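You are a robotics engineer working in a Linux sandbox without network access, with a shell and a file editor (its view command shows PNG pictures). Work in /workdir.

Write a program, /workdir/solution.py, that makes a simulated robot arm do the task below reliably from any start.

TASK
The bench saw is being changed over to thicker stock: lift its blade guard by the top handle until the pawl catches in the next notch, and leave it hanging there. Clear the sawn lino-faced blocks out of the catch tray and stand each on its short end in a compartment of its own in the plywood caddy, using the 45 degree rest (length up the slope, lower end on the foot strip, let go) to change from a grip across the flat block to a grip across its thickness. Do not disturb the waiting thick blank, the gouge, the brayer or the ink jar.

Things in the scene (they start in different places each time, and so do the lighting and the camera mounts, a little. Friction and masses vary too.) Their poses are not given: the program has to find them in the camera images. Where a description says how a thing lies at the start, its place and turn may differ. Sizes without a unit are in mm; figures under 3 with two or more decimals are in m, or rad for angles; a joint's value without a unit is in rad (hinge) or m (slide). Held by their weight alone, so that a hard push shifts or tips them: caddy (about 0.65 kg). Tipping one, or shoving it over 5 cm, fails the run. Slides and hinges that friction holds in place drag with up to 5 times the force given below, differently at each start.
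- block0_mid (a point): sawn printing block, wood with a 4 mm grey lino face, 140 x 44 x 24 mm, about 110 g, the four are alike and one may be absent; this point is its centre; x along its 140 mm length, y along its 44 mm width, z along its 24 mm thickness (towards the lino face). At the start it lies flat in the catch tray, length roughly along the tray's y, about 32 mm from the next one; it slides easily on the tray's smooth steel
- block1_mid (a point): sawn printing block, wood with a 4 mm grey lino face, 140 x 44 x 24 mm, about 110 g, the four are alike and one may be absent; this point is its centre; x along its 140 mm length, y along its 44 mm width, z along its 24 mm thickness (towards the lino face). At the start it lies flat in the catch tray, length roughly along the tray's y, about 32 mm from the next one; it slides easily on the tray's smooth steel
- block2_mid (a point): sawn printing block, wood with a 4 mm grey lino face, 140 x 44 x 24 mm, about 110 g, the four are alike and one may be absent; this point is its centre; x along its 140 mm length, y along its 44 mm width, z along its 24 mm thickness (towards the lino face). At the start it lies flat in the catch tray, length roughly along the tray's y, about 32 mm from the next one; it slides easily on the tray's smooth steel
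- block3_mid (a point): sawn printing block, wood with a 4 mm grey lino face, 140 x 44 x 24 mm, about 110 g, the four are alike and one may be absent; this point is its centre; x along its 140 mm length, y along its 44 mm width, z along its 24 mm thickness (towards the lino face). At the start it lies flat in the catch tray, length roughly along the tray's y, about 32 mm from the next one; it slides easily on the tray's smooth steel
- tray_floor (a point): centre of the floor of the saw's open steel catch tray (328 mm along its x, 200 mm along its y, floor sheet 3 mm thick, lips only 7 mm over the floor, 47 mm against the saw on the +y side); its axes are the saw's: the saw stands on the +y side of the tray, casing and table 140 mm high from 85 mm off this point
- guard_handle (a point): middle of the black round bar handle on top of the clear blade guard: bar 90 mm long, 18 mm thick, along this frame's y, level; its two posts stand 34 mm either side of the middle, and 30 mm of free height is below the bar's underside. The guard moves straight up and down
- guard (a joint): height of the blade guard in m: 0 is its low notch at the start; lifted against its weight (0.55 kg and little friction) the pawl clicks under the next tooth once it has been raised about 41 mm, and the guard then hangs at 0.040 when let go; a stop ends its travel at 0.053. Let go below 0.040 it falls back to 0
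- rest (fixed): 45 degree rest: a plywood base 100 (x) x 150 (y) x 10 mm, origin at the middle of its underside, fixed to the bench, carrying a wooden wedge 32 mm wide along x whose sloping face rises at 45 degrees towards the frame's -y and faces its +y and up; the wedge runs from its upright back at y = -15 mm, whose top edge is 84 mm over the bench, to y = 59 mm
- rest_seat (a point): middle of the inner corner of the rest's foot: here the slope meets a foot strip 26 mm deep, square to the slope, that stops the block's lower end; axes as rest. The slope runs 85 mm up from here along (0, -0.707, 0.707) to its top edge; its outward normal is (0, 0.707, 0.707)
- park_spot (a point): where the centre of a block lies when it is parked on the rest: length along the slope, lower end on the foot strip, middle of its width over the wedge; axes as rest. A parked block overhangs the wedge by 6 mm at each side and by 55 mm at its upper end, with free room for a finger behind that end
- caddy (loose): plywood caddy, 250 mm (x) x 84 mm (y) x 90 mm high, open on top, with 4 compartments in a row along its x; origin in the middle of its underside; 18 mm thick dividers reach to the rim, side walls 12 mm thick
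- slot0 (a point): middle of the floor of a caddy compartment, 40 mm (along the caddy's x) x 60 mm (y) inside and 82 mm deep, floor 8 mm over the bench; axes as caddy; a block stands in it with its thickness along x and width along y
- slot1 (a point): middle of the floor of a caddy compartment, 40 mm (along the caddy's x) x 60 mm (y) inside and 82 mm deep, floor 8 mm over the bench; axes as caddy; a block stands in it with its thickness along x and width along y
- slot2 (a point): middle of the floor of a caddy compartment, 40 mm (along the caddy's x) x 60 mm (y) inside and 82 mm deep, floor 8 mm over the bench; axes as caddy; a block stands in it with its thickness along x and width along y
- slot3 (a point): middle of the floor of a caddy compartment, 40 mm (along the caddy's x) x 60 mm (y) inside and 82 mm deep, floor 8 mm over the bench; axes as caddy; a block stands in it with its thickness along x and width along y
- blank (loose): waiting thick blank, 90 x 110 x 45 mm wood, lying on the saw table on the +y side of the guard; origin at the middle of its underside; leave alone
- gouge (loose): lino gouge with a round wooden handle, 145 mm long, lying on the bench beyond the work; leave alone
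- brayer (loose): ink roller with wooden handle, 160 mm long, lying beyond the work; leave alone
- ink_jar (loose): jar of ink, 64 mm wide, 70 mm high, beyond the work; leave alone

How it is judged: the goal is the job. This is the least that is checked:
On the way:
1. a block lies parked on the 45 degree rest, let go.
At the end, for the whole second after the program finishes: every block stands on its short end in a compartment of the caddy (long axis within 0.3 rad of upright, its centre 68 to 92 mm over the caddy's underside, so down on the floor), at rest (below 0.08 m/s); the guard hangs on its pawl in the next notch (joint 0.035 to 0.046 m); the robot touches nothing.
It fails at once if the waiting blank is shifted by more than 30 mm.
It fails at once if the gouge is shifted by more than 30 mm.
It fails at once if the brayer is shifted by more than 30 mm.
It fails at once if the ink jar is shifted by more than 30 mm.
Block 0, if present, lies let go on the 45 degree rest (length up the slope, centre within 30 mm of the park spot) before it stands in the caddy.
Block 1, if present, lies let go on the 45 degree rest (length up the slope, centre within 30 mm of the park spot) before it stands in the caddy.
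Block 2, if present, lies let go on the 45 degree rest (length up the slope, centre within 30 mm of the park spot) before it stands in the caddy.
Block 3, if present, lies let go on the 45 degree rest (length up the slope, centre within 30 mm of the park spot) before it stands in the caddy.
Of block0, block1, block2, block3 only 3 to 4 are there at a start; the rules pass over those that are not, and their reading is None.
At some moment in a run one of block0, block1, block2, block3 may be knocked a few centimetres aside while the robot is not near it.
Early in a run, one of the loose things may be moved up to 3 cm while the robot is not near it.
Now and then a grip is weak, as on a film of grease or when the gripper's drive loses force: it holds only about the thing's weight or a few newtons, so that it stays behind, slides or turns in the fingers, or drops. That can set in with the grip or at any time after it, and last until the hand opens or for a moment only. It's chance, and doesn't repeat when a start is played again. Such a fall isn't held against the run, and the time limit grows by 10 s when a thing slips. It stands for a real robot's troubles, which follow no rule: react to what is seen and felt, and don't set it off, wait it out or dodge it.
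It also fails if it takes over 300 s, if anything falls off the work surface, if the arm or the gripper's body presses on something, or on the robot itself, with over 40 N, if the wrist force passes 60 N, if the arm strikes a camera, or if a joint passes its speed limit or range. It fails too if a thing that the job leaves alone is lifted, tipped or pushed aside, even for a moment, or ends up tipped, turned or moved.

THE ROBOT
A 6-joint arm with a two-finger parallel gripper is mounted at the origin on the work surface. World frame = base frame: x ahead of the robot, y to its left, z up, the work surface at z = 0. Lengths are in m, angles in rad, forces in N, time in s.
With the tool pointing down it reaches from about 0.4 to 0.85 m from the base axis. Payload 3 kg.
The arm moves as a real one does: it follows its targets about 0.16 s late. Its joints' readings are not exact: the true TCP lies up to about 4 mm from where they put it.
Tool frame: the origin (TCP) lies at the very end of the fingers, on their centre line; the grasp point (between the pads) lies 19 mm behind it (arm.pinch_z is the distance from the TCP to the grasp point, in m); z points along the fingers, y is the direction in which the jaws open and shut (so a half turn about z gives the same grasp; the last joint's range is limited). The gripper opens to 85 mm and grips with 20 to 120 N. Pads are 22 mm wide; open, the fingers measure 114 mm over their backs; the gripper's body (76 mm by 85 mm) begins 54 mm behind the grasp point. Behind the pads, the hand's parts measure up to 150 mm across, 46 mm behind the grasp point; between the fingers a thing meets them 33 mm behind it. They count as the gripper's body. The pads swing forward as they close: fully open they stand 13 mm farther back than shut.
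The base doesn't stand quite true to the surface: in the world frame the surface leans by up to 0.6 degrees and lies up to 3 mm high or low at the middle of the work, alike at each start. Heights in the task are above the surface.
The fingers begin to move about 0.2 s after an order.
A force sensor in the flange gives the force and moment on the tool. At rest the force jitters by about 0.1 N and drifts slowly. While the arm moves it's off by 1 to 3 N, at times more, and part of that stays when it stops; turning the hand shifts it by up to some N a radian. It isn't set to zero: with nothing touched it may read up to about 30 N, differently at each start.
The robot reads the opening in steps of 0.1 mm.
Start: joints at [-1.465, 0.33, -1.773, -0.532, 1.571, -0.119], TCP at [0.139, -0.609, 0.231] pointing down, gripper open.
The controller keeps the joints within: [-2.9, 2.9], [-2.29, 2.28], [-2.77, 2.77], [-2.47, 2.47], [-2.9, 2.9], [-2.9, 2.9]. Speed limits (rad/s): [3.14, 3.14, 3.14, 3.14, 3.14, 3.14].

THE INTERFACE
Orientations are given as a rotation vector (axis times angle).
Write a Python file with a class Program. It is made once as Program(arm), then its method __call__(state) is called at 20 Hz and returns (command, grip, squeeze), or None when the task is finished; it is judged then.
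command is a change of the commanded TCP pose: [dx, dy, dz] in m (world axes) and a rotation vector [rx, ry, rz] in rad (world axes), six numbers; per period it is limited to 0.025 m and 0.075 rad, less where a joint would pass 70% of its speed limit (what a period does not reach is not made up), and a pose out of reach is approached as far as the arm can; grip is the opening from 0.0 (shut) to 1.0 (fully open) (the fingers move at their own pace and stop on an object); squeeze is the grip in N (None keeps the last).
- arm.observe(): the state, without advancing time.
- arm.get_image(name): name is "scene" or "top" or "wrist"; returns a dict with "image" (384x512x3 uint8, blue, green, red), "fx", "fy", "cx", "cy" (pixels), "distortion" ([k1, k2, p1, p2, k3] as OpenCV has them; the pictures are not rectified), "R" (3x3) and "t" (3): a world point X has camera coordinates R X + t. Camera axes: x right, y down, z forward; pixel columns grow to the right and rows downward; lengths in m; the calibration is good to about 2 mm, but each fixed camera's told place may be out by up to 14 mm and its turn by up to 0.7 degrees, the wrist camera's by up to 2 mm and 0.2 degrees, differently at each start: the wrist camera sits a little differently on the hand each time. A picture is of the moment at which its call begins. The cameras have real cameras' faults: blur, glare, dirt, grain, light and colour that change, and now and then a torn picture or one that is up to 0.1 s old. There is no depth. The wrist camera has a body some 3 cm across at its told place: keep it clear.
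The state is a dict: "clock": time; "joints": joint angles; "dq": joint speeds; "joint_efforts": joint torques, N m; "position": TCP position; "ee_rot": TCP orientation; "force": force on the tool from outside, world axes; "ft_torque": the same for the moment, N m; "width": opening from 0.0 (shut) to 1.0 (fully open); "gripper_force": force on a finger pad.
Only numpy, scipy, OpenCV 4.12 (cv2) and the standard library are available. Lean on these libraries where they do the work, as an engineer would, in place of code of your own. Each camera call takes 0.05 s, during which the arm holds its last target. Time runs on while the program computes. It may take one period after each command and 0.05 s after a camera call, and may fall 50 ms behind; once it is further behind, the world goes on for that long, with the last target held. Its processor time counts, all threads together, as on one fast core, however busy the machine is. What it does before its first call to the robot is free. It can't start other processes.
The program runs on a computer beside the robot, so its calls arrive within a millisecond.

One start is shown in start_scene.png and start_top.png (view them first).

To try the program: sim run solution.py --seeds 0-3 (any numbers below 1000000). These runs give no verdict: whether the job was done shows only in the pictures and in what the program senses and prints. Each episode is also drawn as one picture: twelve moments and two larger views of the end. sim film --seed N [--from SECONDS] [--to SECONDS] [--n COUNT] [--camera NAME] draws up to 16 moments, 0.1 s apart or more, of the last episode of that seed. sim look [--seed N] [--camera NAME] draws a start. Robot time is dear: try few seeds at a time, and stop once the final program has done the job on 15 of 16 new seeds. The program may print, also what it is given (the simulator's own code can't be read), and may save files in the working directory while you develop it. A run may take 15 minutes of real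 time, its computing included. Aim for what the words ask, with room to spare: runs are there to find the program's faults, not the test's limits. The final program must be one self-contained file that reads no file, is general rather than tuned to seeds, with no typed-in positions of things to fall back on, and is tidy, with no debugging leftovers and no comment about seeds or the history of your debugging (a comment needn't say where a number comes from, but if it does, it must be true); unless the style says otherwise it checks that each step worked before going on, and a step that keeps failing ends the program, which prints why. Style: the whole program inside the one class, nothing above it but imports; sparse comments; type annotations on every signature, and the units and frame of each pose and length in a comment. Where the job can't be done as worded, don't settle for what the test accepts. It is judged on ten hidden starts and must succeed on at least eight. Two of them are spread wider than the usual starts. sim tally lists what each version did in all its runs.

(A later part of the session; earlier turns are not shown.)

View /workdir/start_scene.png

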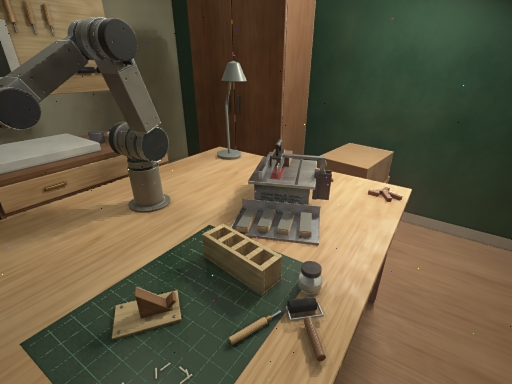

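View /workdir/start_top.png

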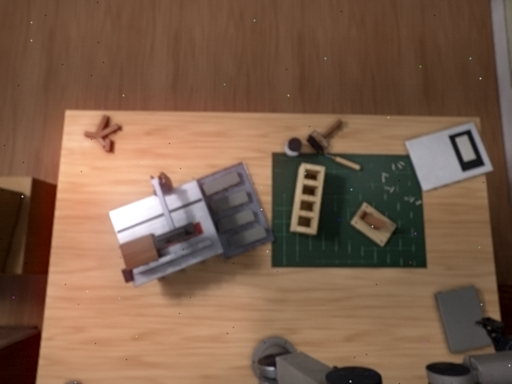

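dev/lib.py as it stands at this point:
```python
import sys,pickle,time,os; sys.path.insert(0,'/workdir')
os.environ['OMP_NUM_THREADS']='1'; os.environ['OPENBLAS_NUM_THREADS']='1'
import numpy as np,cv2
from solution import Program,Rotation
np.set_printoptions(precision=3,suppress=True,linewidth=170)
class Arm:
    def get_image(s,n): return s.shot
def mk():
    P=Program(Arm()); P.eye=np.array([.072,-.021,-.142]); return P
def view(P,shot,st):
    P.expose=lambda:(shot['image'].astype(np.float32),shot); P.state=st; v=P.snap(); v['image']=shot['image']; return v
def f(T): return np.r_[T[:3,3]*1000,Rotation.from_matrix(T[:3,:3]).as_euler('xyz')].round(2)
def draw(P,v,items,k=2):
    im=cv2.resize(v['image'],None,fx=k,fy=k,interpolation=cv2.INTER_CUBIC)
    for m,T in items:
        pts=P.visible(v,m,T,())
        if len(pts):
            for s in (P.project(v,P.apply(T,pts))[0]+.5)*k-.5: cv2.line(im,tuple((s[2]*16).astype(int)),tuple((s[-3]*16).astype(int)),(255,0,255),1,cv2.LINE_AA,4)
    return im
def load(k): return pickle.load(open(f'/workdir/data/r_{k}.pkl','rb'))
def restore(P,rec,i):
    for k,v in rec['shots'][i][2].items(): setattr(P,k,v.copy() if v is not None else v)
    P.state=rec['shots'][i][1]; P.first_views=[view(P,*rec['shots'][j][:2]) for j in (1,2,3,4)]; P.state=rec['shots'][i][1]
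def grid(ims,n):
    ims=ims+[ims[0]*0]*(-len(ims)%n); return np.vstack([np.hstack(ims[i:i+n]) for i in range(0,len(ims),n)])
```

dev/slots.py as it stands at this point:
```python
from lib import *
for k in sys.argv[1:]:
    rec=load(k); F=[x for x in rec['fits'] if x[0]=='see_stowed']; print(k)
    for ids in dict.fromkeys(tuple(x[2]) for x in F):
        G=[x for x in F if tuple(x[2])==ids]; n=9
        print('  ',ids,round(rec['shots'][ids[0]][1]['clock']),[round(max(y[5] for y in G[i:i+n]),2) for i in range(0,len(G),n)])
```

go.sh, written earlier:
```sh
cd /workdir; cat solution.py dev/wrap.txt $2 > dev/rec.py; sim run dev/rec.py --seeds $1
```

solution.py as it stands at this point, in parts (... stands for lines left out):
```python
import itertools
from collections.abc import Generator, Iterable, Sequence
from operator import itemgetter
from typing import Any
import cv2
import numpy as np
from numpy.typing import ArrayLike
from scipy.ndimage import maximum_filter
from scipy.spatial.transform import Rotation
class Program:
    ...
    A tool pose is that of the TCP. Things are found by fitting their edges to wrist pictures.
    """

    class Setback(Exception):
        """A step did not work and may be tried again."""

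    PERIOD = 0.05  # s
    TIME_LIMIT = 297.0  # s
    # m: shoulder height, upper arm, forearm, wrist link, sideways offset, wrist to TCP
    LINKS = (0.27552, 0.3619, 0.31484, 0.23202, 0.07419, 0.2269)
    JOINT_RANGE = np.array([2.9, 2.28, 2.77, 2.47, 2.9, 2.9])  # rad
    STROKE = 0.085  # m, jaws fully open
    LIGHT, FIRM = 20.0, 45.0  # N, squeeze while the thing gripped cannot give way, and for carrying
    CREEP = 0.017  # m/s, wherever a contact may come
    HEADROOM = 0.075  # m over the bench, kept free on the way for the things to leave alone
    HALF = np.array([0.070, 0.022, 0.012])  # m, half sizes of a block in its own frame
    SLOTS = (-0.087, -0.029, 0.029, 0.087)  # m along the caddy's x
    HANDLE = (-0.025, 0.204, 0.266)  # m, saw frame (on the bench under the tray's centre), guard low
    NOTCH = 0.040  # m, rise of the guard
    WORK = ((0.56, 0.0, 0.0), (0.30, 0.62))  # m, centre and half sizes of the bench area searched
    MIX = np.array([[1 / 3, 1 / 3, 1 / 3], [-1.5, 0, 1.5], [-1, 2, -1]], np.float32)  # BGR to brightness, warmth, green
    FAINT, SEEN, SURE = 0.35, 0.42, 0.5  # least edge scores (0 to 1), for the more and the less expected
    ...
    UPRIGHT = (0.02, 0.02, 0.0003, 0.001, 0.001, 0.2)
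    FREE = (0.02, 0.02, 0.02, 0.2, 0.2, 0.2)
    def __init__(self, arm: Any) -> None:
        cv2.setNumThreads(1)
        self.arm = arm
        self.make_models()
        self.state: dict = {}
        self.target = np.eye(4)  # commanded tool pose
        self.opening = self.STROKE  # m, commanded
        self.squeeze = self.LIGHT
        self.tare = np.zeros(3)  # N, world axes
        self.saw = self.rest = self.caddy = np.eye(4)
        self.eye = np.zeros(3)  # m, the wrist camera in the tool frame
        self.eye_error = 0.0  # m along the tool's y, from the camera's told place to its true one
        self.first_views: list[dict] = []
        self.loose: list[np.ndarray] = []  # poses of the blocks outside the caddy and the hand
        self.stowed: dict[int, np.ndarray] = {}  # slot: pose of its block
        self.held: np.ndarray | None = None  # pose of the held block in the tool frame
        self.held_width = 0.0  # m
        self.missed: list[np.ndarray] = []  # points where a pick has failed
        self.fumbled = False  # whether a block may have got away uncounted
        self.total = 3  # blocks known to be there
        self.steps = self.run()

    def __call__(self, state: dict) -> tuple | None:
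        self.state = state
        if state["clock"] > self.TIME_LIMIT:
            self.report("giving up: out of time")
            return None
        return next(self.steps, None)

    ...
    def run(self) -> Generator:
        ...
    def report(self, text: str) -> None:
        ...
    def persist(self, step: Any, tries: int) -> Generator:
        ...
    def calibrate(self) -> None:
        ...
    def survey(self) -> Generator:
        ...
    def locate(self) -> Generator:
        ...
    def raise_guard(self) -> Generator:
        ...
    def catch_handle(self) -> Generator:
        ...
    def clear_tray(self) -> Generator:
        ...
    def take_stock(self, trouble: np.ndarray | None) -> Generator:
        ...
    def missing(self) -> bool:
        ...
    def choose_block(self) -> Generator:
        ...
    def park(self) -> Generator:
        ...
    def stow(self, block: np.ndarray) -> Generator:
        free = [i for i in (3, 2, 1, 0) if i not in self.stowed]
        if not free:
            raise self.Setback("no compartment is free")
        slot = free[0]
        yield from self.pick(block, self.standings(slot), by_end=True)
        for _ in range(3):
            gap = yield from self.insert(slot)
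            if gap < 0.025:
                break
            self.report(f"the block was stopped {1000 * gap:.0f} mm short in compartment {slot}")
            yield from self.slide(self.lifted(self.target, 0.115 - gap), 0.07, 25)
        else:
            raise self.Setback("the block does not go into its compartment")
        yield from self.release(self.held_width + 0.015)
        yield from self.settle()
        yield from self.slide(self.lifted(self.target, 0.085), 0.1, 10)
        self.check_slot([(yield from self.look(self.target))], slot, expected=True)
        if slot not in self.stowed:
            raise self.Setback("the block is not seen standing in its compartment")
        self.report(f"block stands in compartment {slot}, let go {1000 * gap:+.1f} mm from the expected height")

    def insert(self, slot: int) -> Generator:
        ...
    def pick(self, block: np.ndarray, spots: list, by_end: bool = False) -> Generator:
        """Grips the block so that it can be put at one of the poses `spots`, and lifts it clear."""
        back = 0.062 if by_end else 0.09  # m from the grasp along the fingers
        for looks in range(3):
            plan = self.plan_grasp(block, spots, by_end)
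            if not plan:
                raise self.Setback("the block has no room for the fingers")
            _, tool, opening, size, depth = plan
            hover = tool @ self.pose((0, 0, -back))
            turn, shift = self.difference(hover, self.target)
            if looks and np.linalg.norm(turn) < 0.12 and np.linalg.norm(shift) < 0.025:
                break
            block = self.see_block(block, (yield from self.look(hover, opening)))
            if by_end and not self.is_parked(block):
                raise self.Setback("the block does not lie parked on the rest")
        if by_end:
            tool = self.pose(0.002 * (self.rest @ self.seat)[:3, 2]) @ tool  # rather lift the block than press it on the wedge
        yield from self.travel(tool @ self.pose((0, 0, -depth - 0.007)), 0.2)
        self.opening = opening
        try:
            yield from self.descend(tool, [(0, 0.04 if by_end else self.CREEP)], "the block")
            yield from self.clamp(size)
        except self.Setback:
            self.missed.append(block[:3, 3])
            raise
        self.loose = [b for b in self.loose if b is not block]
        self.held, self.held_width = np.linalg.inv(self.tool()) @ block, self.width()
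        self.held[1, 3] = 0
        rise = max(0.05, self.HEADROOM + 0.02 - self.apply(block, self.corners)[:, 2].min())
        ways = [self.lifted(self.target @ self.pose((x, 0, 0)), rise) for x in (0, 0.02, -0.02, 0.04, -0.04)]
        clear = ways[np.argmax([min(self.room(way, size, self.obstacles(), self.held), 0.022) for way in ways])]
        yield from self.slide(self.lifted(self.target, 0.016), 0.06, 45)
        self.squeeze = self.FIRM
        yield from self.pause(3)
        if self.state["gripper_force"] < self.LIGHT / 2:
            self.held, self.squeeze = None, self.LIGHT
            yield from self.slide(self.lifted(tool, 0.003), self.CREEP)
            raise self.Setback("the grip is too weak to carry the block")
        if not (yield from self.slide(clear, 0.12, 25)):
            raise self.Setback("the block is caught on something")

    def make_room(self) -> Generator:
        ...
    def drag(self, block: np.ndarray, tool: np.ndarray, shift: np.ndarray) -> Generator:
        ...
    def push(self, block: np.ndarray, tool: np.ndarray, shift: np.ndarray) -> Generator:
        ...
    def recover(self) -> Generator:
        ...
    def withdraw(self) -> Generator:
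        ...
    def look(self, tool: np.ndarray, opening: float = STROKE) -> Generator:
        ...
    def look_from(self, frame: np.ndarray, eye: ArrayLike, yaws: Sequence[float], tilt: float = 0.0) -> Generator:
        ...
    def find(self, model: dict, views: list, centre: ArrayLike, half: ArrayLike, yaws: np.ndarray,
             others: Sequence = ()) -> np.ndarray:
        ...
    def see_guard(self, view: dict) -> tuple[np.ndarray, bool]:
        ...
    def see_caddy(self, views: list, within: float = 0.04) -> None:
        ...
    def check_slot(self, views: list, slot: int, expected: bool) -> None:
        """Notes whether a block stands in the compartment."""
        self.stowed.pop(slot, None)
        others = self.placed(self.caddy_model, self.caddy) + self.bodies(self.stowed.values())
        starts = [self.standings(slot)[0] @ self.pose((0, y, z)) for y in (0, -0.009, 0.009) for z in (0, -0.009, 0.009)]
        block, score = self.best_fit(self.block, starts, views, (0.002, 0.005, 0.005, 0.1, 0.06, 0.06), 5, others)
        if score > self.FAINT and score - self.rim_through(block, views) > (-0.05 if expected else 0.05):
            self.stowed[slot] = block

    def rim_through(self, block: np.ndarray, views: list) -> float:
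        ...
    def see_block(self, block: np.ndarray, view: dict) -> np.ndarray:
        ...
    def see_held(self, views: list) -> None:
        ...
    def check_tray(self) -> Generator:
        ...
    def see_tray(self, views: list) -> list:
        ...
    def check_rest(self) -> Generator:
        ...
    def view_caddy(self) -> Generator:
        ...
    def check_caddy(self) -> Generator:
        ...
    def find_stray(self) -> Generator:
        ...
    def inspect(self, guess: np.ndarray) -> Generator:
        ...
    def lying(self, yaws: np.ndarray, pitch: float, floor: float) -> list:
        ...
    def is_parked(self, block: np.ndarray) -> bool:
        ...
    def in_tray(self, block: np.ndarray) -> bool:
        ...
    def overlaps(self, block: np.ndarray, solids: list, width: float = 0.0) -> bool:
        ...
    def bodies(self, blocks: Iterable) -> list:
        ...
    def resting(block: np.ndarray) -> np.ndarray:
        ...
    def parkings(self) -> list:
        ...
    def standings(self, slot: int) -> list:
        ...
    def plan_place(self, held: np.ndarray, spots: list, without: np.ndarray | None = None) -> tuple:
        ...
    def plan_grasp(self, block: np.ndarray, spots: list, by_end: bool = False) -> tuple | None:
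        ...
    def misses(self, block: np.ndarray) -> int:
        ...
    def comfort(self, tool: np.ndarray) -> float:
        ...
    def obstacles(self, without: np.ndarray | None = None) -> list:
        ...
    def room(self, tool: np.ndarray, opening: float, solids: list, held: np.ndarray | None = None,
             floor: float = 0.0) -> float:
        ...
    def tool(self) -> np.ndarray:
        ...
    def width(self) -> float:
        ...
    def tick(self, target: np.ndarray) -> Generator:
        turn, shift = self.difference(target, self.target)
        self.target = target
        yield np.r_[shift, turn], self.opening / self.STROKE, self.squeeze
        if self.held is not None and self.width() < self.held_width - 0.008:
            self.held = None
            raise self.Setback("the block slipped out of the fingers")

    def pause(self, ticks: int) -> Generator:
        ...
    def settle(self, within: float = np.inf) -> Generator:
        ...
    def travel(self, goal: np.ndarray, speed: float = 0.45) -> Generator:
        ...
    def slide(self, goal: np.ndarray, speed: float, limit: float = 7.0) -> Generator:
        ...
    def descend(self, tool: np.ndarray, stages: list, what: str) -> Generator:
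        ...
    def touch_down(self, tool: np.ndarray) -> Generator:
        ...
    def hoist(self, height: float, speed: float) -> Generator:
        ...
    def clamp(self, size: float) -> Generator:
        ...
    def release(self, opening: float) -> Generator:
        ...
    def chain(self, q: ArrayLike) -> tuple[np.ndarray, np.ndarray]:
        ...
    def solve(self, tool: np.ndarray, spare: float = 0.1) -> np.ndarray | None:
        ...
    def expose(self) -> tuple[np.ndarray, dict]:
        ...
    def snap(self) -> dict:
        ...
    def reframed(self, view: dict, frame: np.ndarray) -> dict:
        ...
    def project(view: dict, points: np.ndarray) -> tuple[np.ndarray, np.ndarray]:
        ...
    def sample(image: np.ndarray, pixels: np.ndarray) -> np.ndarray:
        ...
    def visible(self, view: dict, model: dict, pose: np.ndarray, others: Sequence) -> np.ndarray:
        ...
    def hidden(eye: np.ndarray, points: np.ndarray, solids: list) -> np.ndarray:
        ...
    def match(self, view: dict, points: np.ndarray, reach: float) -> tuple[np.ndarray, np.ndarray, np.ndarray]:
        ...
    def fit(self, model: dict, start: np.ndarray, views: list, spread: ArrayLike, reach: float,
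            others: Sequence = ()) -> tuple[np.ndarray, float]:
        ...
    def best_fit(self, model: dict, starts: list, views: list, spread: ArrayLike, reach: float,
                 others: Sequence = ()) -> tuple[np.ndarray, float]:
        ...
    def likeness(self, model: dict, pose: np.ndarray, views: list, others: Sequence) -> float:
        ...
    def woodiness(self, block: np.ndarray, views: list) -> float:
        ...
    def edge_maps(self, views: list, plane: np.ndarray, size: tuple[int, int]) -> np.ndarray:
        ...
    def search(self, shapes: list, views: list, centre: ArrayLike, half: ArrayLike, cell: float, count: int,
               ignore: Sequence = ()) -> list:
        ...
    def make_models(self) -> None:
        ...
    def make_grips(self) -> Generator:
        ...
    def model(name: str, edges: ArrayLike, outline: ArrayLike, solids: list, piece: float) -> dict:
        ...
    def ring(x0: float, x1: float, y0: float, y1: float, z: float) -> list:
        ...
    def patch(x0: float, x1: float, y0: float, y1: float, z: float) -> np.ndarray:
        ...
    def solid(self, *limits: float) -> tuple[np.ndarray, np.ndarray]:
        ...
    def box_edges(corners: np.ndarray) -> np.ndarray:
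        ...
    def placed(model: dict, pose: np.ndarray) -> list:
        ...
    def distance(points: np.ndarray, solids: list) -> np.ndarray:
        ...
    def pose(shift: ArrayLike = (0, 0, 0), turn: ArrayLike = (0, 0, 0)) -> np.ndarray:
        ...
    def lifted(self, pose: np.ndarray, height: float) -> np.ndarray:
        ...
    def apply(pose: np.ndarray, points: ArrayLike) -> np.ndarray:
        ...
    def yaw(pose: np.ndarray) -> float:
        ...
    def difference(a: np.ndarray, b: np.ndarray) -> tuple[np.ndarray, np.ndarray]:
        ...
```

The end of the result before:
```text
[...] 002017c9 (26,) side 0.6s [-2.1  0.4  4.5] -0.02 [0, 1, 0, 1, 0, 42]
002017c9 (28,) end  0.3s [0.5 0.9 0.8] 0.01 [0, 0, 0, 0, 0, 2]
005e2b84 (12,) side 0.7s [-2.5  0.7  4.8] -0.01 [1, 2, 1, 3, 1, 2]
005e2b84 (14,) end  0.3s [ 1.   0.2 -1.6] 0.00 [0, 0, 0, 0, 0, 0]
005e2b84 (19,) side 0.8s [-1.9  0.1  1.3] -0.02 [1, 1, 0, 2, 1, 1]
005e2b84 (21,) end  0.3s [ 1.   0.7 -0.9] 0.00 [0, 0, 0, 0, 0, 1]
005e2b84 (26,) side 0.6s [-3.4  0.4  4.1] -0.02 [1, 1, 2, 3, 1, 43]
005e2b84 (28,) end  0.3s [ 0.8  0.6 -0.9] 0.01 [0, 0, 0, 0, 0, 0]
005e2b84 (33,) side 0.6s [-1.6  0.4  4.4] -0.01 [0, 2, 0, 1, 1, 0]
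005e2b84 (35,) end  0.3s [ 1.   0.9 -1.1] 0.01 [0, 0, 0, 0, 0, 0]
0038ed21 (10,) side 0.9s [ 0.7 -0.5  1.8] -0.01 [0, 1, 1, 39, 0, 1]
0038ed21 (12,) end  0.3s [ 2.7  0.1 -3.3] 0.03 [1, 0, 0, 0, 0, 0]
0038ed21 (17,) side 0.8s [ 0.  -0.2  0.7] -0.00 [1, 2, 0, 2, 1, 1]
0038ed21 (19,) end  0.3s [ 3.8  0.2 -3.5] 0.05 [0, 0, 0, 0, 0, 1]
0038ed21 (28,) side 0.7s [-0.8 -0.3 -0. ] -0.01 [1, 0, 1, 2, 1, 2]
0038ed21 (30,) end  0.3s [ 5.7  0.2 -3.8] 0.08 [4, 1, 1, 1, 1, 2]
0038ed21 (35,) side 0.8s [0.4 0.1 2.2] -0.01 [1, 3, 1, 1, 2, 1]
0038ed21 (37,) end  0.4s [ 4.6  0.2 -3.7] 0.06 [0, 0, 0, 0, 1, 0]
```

```bash
cd /workdir && cat > dev/slots.py <<'E'
from lib import *
P=mk()
for k in sys.argv[1:]:
    rec=load(k); out=[]
    for ids in dict.fromkeys(tuple(x[2]) for x in rec['fits'] if x[0] in('see_standing','check_slot')):
        V=[view(P,*rec['shots'][j][:2]) for j in ids]; o=[]
        for slot in range(4):
            restore(P,rec,min(ids[-1]+1,len(rec['shots'])-1)); was=slot in P.stowed
            rt=P.rim_through; bf=P.best_fit; R={}
            def b(*a): r=bf(*a); R['s']=r[1]; R['r']=rt(r[0],V); return r
            P.best_fit=b; P.check_slot(V,slot,was); P.best_fit=bf
            o.append(f"{'B' if was else '-'}{R['s']:.2f}/{R['s']-R['r']:+.2f}")
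        print(k,ids,' '.join(o))
E
python3 dev/slots.py 003495df 002017c9 005e2b84 0038ed21 006277d2 00110be1 00983ac2
```

```text
003495df (15,) -0.37/-0.41 -0.40/-0.26 -0.35/-0.22 B0.62/+0.39
003495df (22,) -0.37/-0.22 -0.47/-0.07 B0.61/+0.24 B0.60/+0.46
003495df (29,) -0.37/-0.31 B0.61/+0.38 B0.48/+0.28 B0.67/+0.43
003495df (36,) B0.60/+0.39 B0.59/+0.45 B0.65/+0.44 B0.64/+0.44
003495df (39, 40) B0.59/+0.27 B0.62/+0.47 B0.62/+0.45 B0.60/+0.46
002017c9 (15,) -0.24/-0.37 -0.37/-0.31 -0.40/-0.19 B0.57/+0.28
002017c9 (22,) -0.34/-0.21 -0.38/-0.23 B0.55/+0.31 B0.60/+0.36
002017c9 (29,) -0.35/-0.36 B0.57/+0.27 B0.62/+0.37 B0.70/+0.48
002017c9 (32, 33) -0.35/-0.37 B0.65/+0.44 B0.65/+0.40 B0.60/+0.35
005e2b84 (15,) -0.33/-0.24 -0.42/-0.14 -0.42/+0.00 B0.60/+0.13
005e2b84 (22,) -0.38/-0.15 -0.40/-0.21 B0.63/+0.13 B0.53/+0.12
005e2b84 (29,) -0.34/-0.22 B0.55/+0.01 B0.63/+0.18 B0.63/+0.38
005e2b84 (36,) B0.56/+0.24 B0.60/+0.27 B0.64/+0.32 B0.64/+0.41
005e2b84 (39, 40) B0.52/+0.19 B0.66/+0.39 B0.65/+0.39 B0.60/+0.26
0038ed21 (13,) -0.42/-0.27 -0.39/-0.30 -0.35/-0.33 B0.63/+0.33
0038ed21 (20,) -0.37/-0.26 -0.38/-0.25 B0.67/+0.19 B0.65/+0.40
0038ed21 (31,) -0.39/-0.18 B0.65/+0.40 B0.66/+0.33 B0.72/+0.40
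0038ed21 (38,) B0.68/+0.36 B0.62/+0.44 B0.67/+0.27 B0.69/+0.46
0038ed21 (41, 42) B0.62/+0.29 B0.66/+0.39 B0.68/+0.46 B0.69/+0.48
006277d2 (13,) -0.27/-0.25 -0.39/-0.15 -0.45/+0.07 B0.58/+0.25
006277d2 (20,) -0.35/-0.28 -0.44/-0.24 B0.56/+0.29 B0.55/+0.19
006277d2 (32,) -0.35/-0.29 B0.56/+0.19 B0.59/+0.25 B0.69/+0.29
006277d2 (39,) B0.56/+0.15 B0.61/+0.26 B0.64/+0.34 B0.72/+0.41
006277d2 (42, 43) B0.54/+0.32 B0.63/+0.39 B0.67/+0.48 B0.70/+0.56
```

```bash
cd /workdir && python3 - <<'E'
s=open('solution.py').read()
s=s.replace("if score > self.FAINT and score - self.rim_through(block, views) > (-0.05 if expected else 0.05):","if 2 * score - self.rim_through(block, views) > (0.48 if expected else 0.62):")
s=s.replace("0.115 - gap), 0.07, 25)","0.115 - gap), 0.07, 12)")
s=s.replace('''        if state["clock"] > self.TIME_LIMIT:
''','''        busy = self.loose or self.held is not None
        if state["clock"] > self.TIME_LIMIT + (self.SLIP_TIME * self.slips if busy else 0):
''')
s=s.replace("    TIME_LIMIT = 297.0  # s\n","    TIME_LIMIT, SLIP_TIME = 297.0, 10.0  # s: for the job, and granted on top for each slip\n")
s=s.replace("        self.total = 3 ","        self.slips = 0\n        self.total = 3 ")
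s=s.replace("""            self.held = None
            raise self.Setback("the block slipped out""","""            self.held, self.slips = None, self.slips + 1
            raise self.Setback("the block slipped out""")
s=s.replace("self.held, self.squeeze = None, self.LIGHT\n","self.held, self.squeeze, self.slips = None, self.LIGHT, self.slips + 1\n")
open('solution.py','w').write(s)
E
bash dev/go.sh 15,31,32,33 dev/inj.txt
```

```text
seed 15: ran (269.56 s, 14.11 s of it while the program computed)
  peaks (forces smoothed over 0.04 s; joint_speed as a share of its limit): {'wrist_N': 23.04, 'joint_speed': 0.52}
  printed:
      17.5 s  guard hangs in the next notch
      32.5 s  INJECT drop side at [ 0.614 -0.183  0.187]
      33.2 s  the block slipped out of the fingers
      60.2 s  found a stray block at [ 0.712 -0.425  0.013]
      73.6 s  block let go on the rest, -3.4 mm from the expected height
      84.2 s  INJECT drop end at [ 0.622 -0.139  0.223]
      84.8 s  the block slipped out of the fingers
     106.0 s  found a stray block at [ 0.617 -0.154  0.071]
     120.5 s  block let go on the rest, -2.2 mm from the expected height
     125.4 s  the grip is too weak to carry the block
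     149.5 s  block stands in compartment 3, let go -8.1 mm from the expected height
     166.8 s  block let go on the rest, -3.2 mm from the expected height
     186.5 s  block stands in compartment 2, let go -2.0 mm from the expected height
     203.8 s  block let go on the rest, -3.1 mm from the expected height
     223.4 s  block stands in compartment 1, let go -1.9 mm from the expected height
     241.2 s  block let go on the rest, -2.7 mm from the expected height
     260.8 s  block stands in compartment 0, let go -2.3 mm from the expected height
     267.4 s  done: guard raised, 4 blocks in the caddy
    rec 0019bd35
seed 31: stopped at 310.01 s: out of time (310.01 s, 15.78 s of it while the program computed)
  peaks (forces smoothed over 0.04 s; joint_speed as a share of its limit): {'wrist_N': 24.64, 'joint_speed': 0.55}
  printed:
      17.5 s  guard hangs in the next notch
      30.4 s  the grip is too weak to carry the block
      43.7 s  INJECT drop side at [ 0.549 -0.34   0.164]
      44.3 s  the block slipped out of the fingers
      70.3 s  found a stray block at [ 0.713 -0.317  0.012]
      75.3 s  unexpected contact at the block
      89.4 s  unexpected contact at the block
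     112.0 s  block let go on the rest, -0.4 mm from the expected height
     121.7 s  INJECT drop end at [ 0.642 -0.028  0.225]
     122.4 s  the block slipped out of the fingers
     141.9 s  found a stray block at [0.693 0.028 0.028]
     156.4 s  block let go on the rest, -1.3 mm from the expected height
     173.9 s  block stands in compartment 3, let go -0.7 mm from the expected height
     192.3 s  block let go on the rest, -0.3 mm from the expected height
     211.7 s  block stands in compartment 2, let go -1.8 mm from the expected height
     219.2 s  unexpected contact at the block
     241.6 s  block let go on the rest, -1.6 mm from the expected height
     261.0 s  block stands in compartment 1, let go -2.7 mm from the expected height
     280.2 s  found a stray block at [ 0.769 -0.294  0.022]
     287.5 s  the jaws shut to 0 mm, not 24 mm
     299.2 s  the jaws shut to 17 mm, not 24 mm
seed 32: stopped at 300.01 s: out of time (300.01 s, 19.77 s of it while the program computed)
  peaks (forces smoothed over 0.04 s; joint_speed as a share of its limit): {'wrist_N': 23.72, 'joint_speed': 0.55}
  printed:
      17.6 s  guard hangs in the next notch
      30.5 s  unexpected contact at the block
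      43.3 s  INJECT drop side at [0.459 0.123 0.14 ]
      44.0 s  the block slipped out of the fingers
      65.5 s  found a stray block at [0.504 0.003 0.012]
      79.0 s  block let go on the rest, -1.6 mm from the expected height
      88.3 s  INJECT drop end at [ 0.541 -0.299  0.226]
      88.9 s  the block slipped out of the fingers
     114.2 s  found a stray block at [ 0.455 -0.27   0.011]
     127.7 s  block let go on the rest, -2.3 mm from the expected height
     146.3 s  block stands in compartment 3, let go -1.1 mm from the expected height
     150.4 s  shifting a hemmed-in block by 22 mm
     162.5 s  shifting a hemmed-in block by 22 mm
     186.6 s  block let go on the rest, -4.9 mm from the expected height
     205.8 s  block stands in compartment 2, let go -0.6 mm from the expected height
     222.7 s  block let go on the rest, -3.1 mm from the expected height
     241.9 s  block stands in compartment 1, let go -1.5 mm from the expected height
     263.6 s  found a stray block at [ 0.447 -0.453  0.099]
     263.6 s  no block has room for the fingers, and none can be shifted
     269.5 s  no block has room for the fingers, and none can be shifted
     278.0 s  no block has room for the fingers, and none can be shifted
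     286.6 s  no block has room for the fingers, and none can be shifted
     295.4 s  no block has room for the fingers, and none can be shifted
seed 33: stopped at 310.01 s: out of time (310.01 s, 17.36 s of it while the program computed)
  peaks (forces smoothed over 0.04 s; joint_speed as a share of its limit): {'wrist_N': 23.45, 'joint_speed': 0.48}
  printed:
      17.4 s  guard hangs in the next notch
      33.8 s  INJECT drop side at [ 0.551 -0.057  0.153]
      34.4 s  the block slipped out of the fingers
      55.8 s  found a stray block at [ 0.6   -0.033  0.012]
      69.2 s  block let go on the rest, -3.9 mm from the expected height
      77.2 s  INJECT drop end at [ 0.518 -0.195  0.223]
      77.8 s  the block slipped out of the fingers
     101.0 s  block let go on the rest, -2.7 mm from the expected height
     120.6 s  block stands in compartment 3, let go -7.1 mm from the expected height
     131.8 s  the jaws shut to 16 mm, not 44 mm
     149.3 s  found a stray block at [ 0.634 -0.287  0.013]
     164.0 s  block let go on the rest, -3.1 mm from the expected height
     182.7 s  block stands in compartment 2, let go -2.7 mm from the expected height
     199.7 s  block let go on the rest, -4.6 mm from the expected height
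     219.5 s  block stands in compartment 1, let go -2.0 mm from the expected height
     241.5 s  found a stray block at [ 0.639 -0.31   0.012]
     247.8 s  the jaws shut to 17 mm, not 44 mm
     262.6 s  the jaws shut to 17 mm, not 44 mm
     277.5 s  the jaws shut to 17 mm, not 44 mm
     292.4 s  the jaws shut to 17 mm, not 44 mm
     307.5 s  the jaws shut to 17 mm, not 44 mm
seed 15 drawn, picture: /workdir/pics/film_92_15.png
seed 31 drawn, picture: /workdir/pics/film_92_31.png
seed 32 drawn, picture: /workdir/pics/film_92_32.png
seed 33 drawn, picture: /workdir/pics/film_92_33.png
4 run
```

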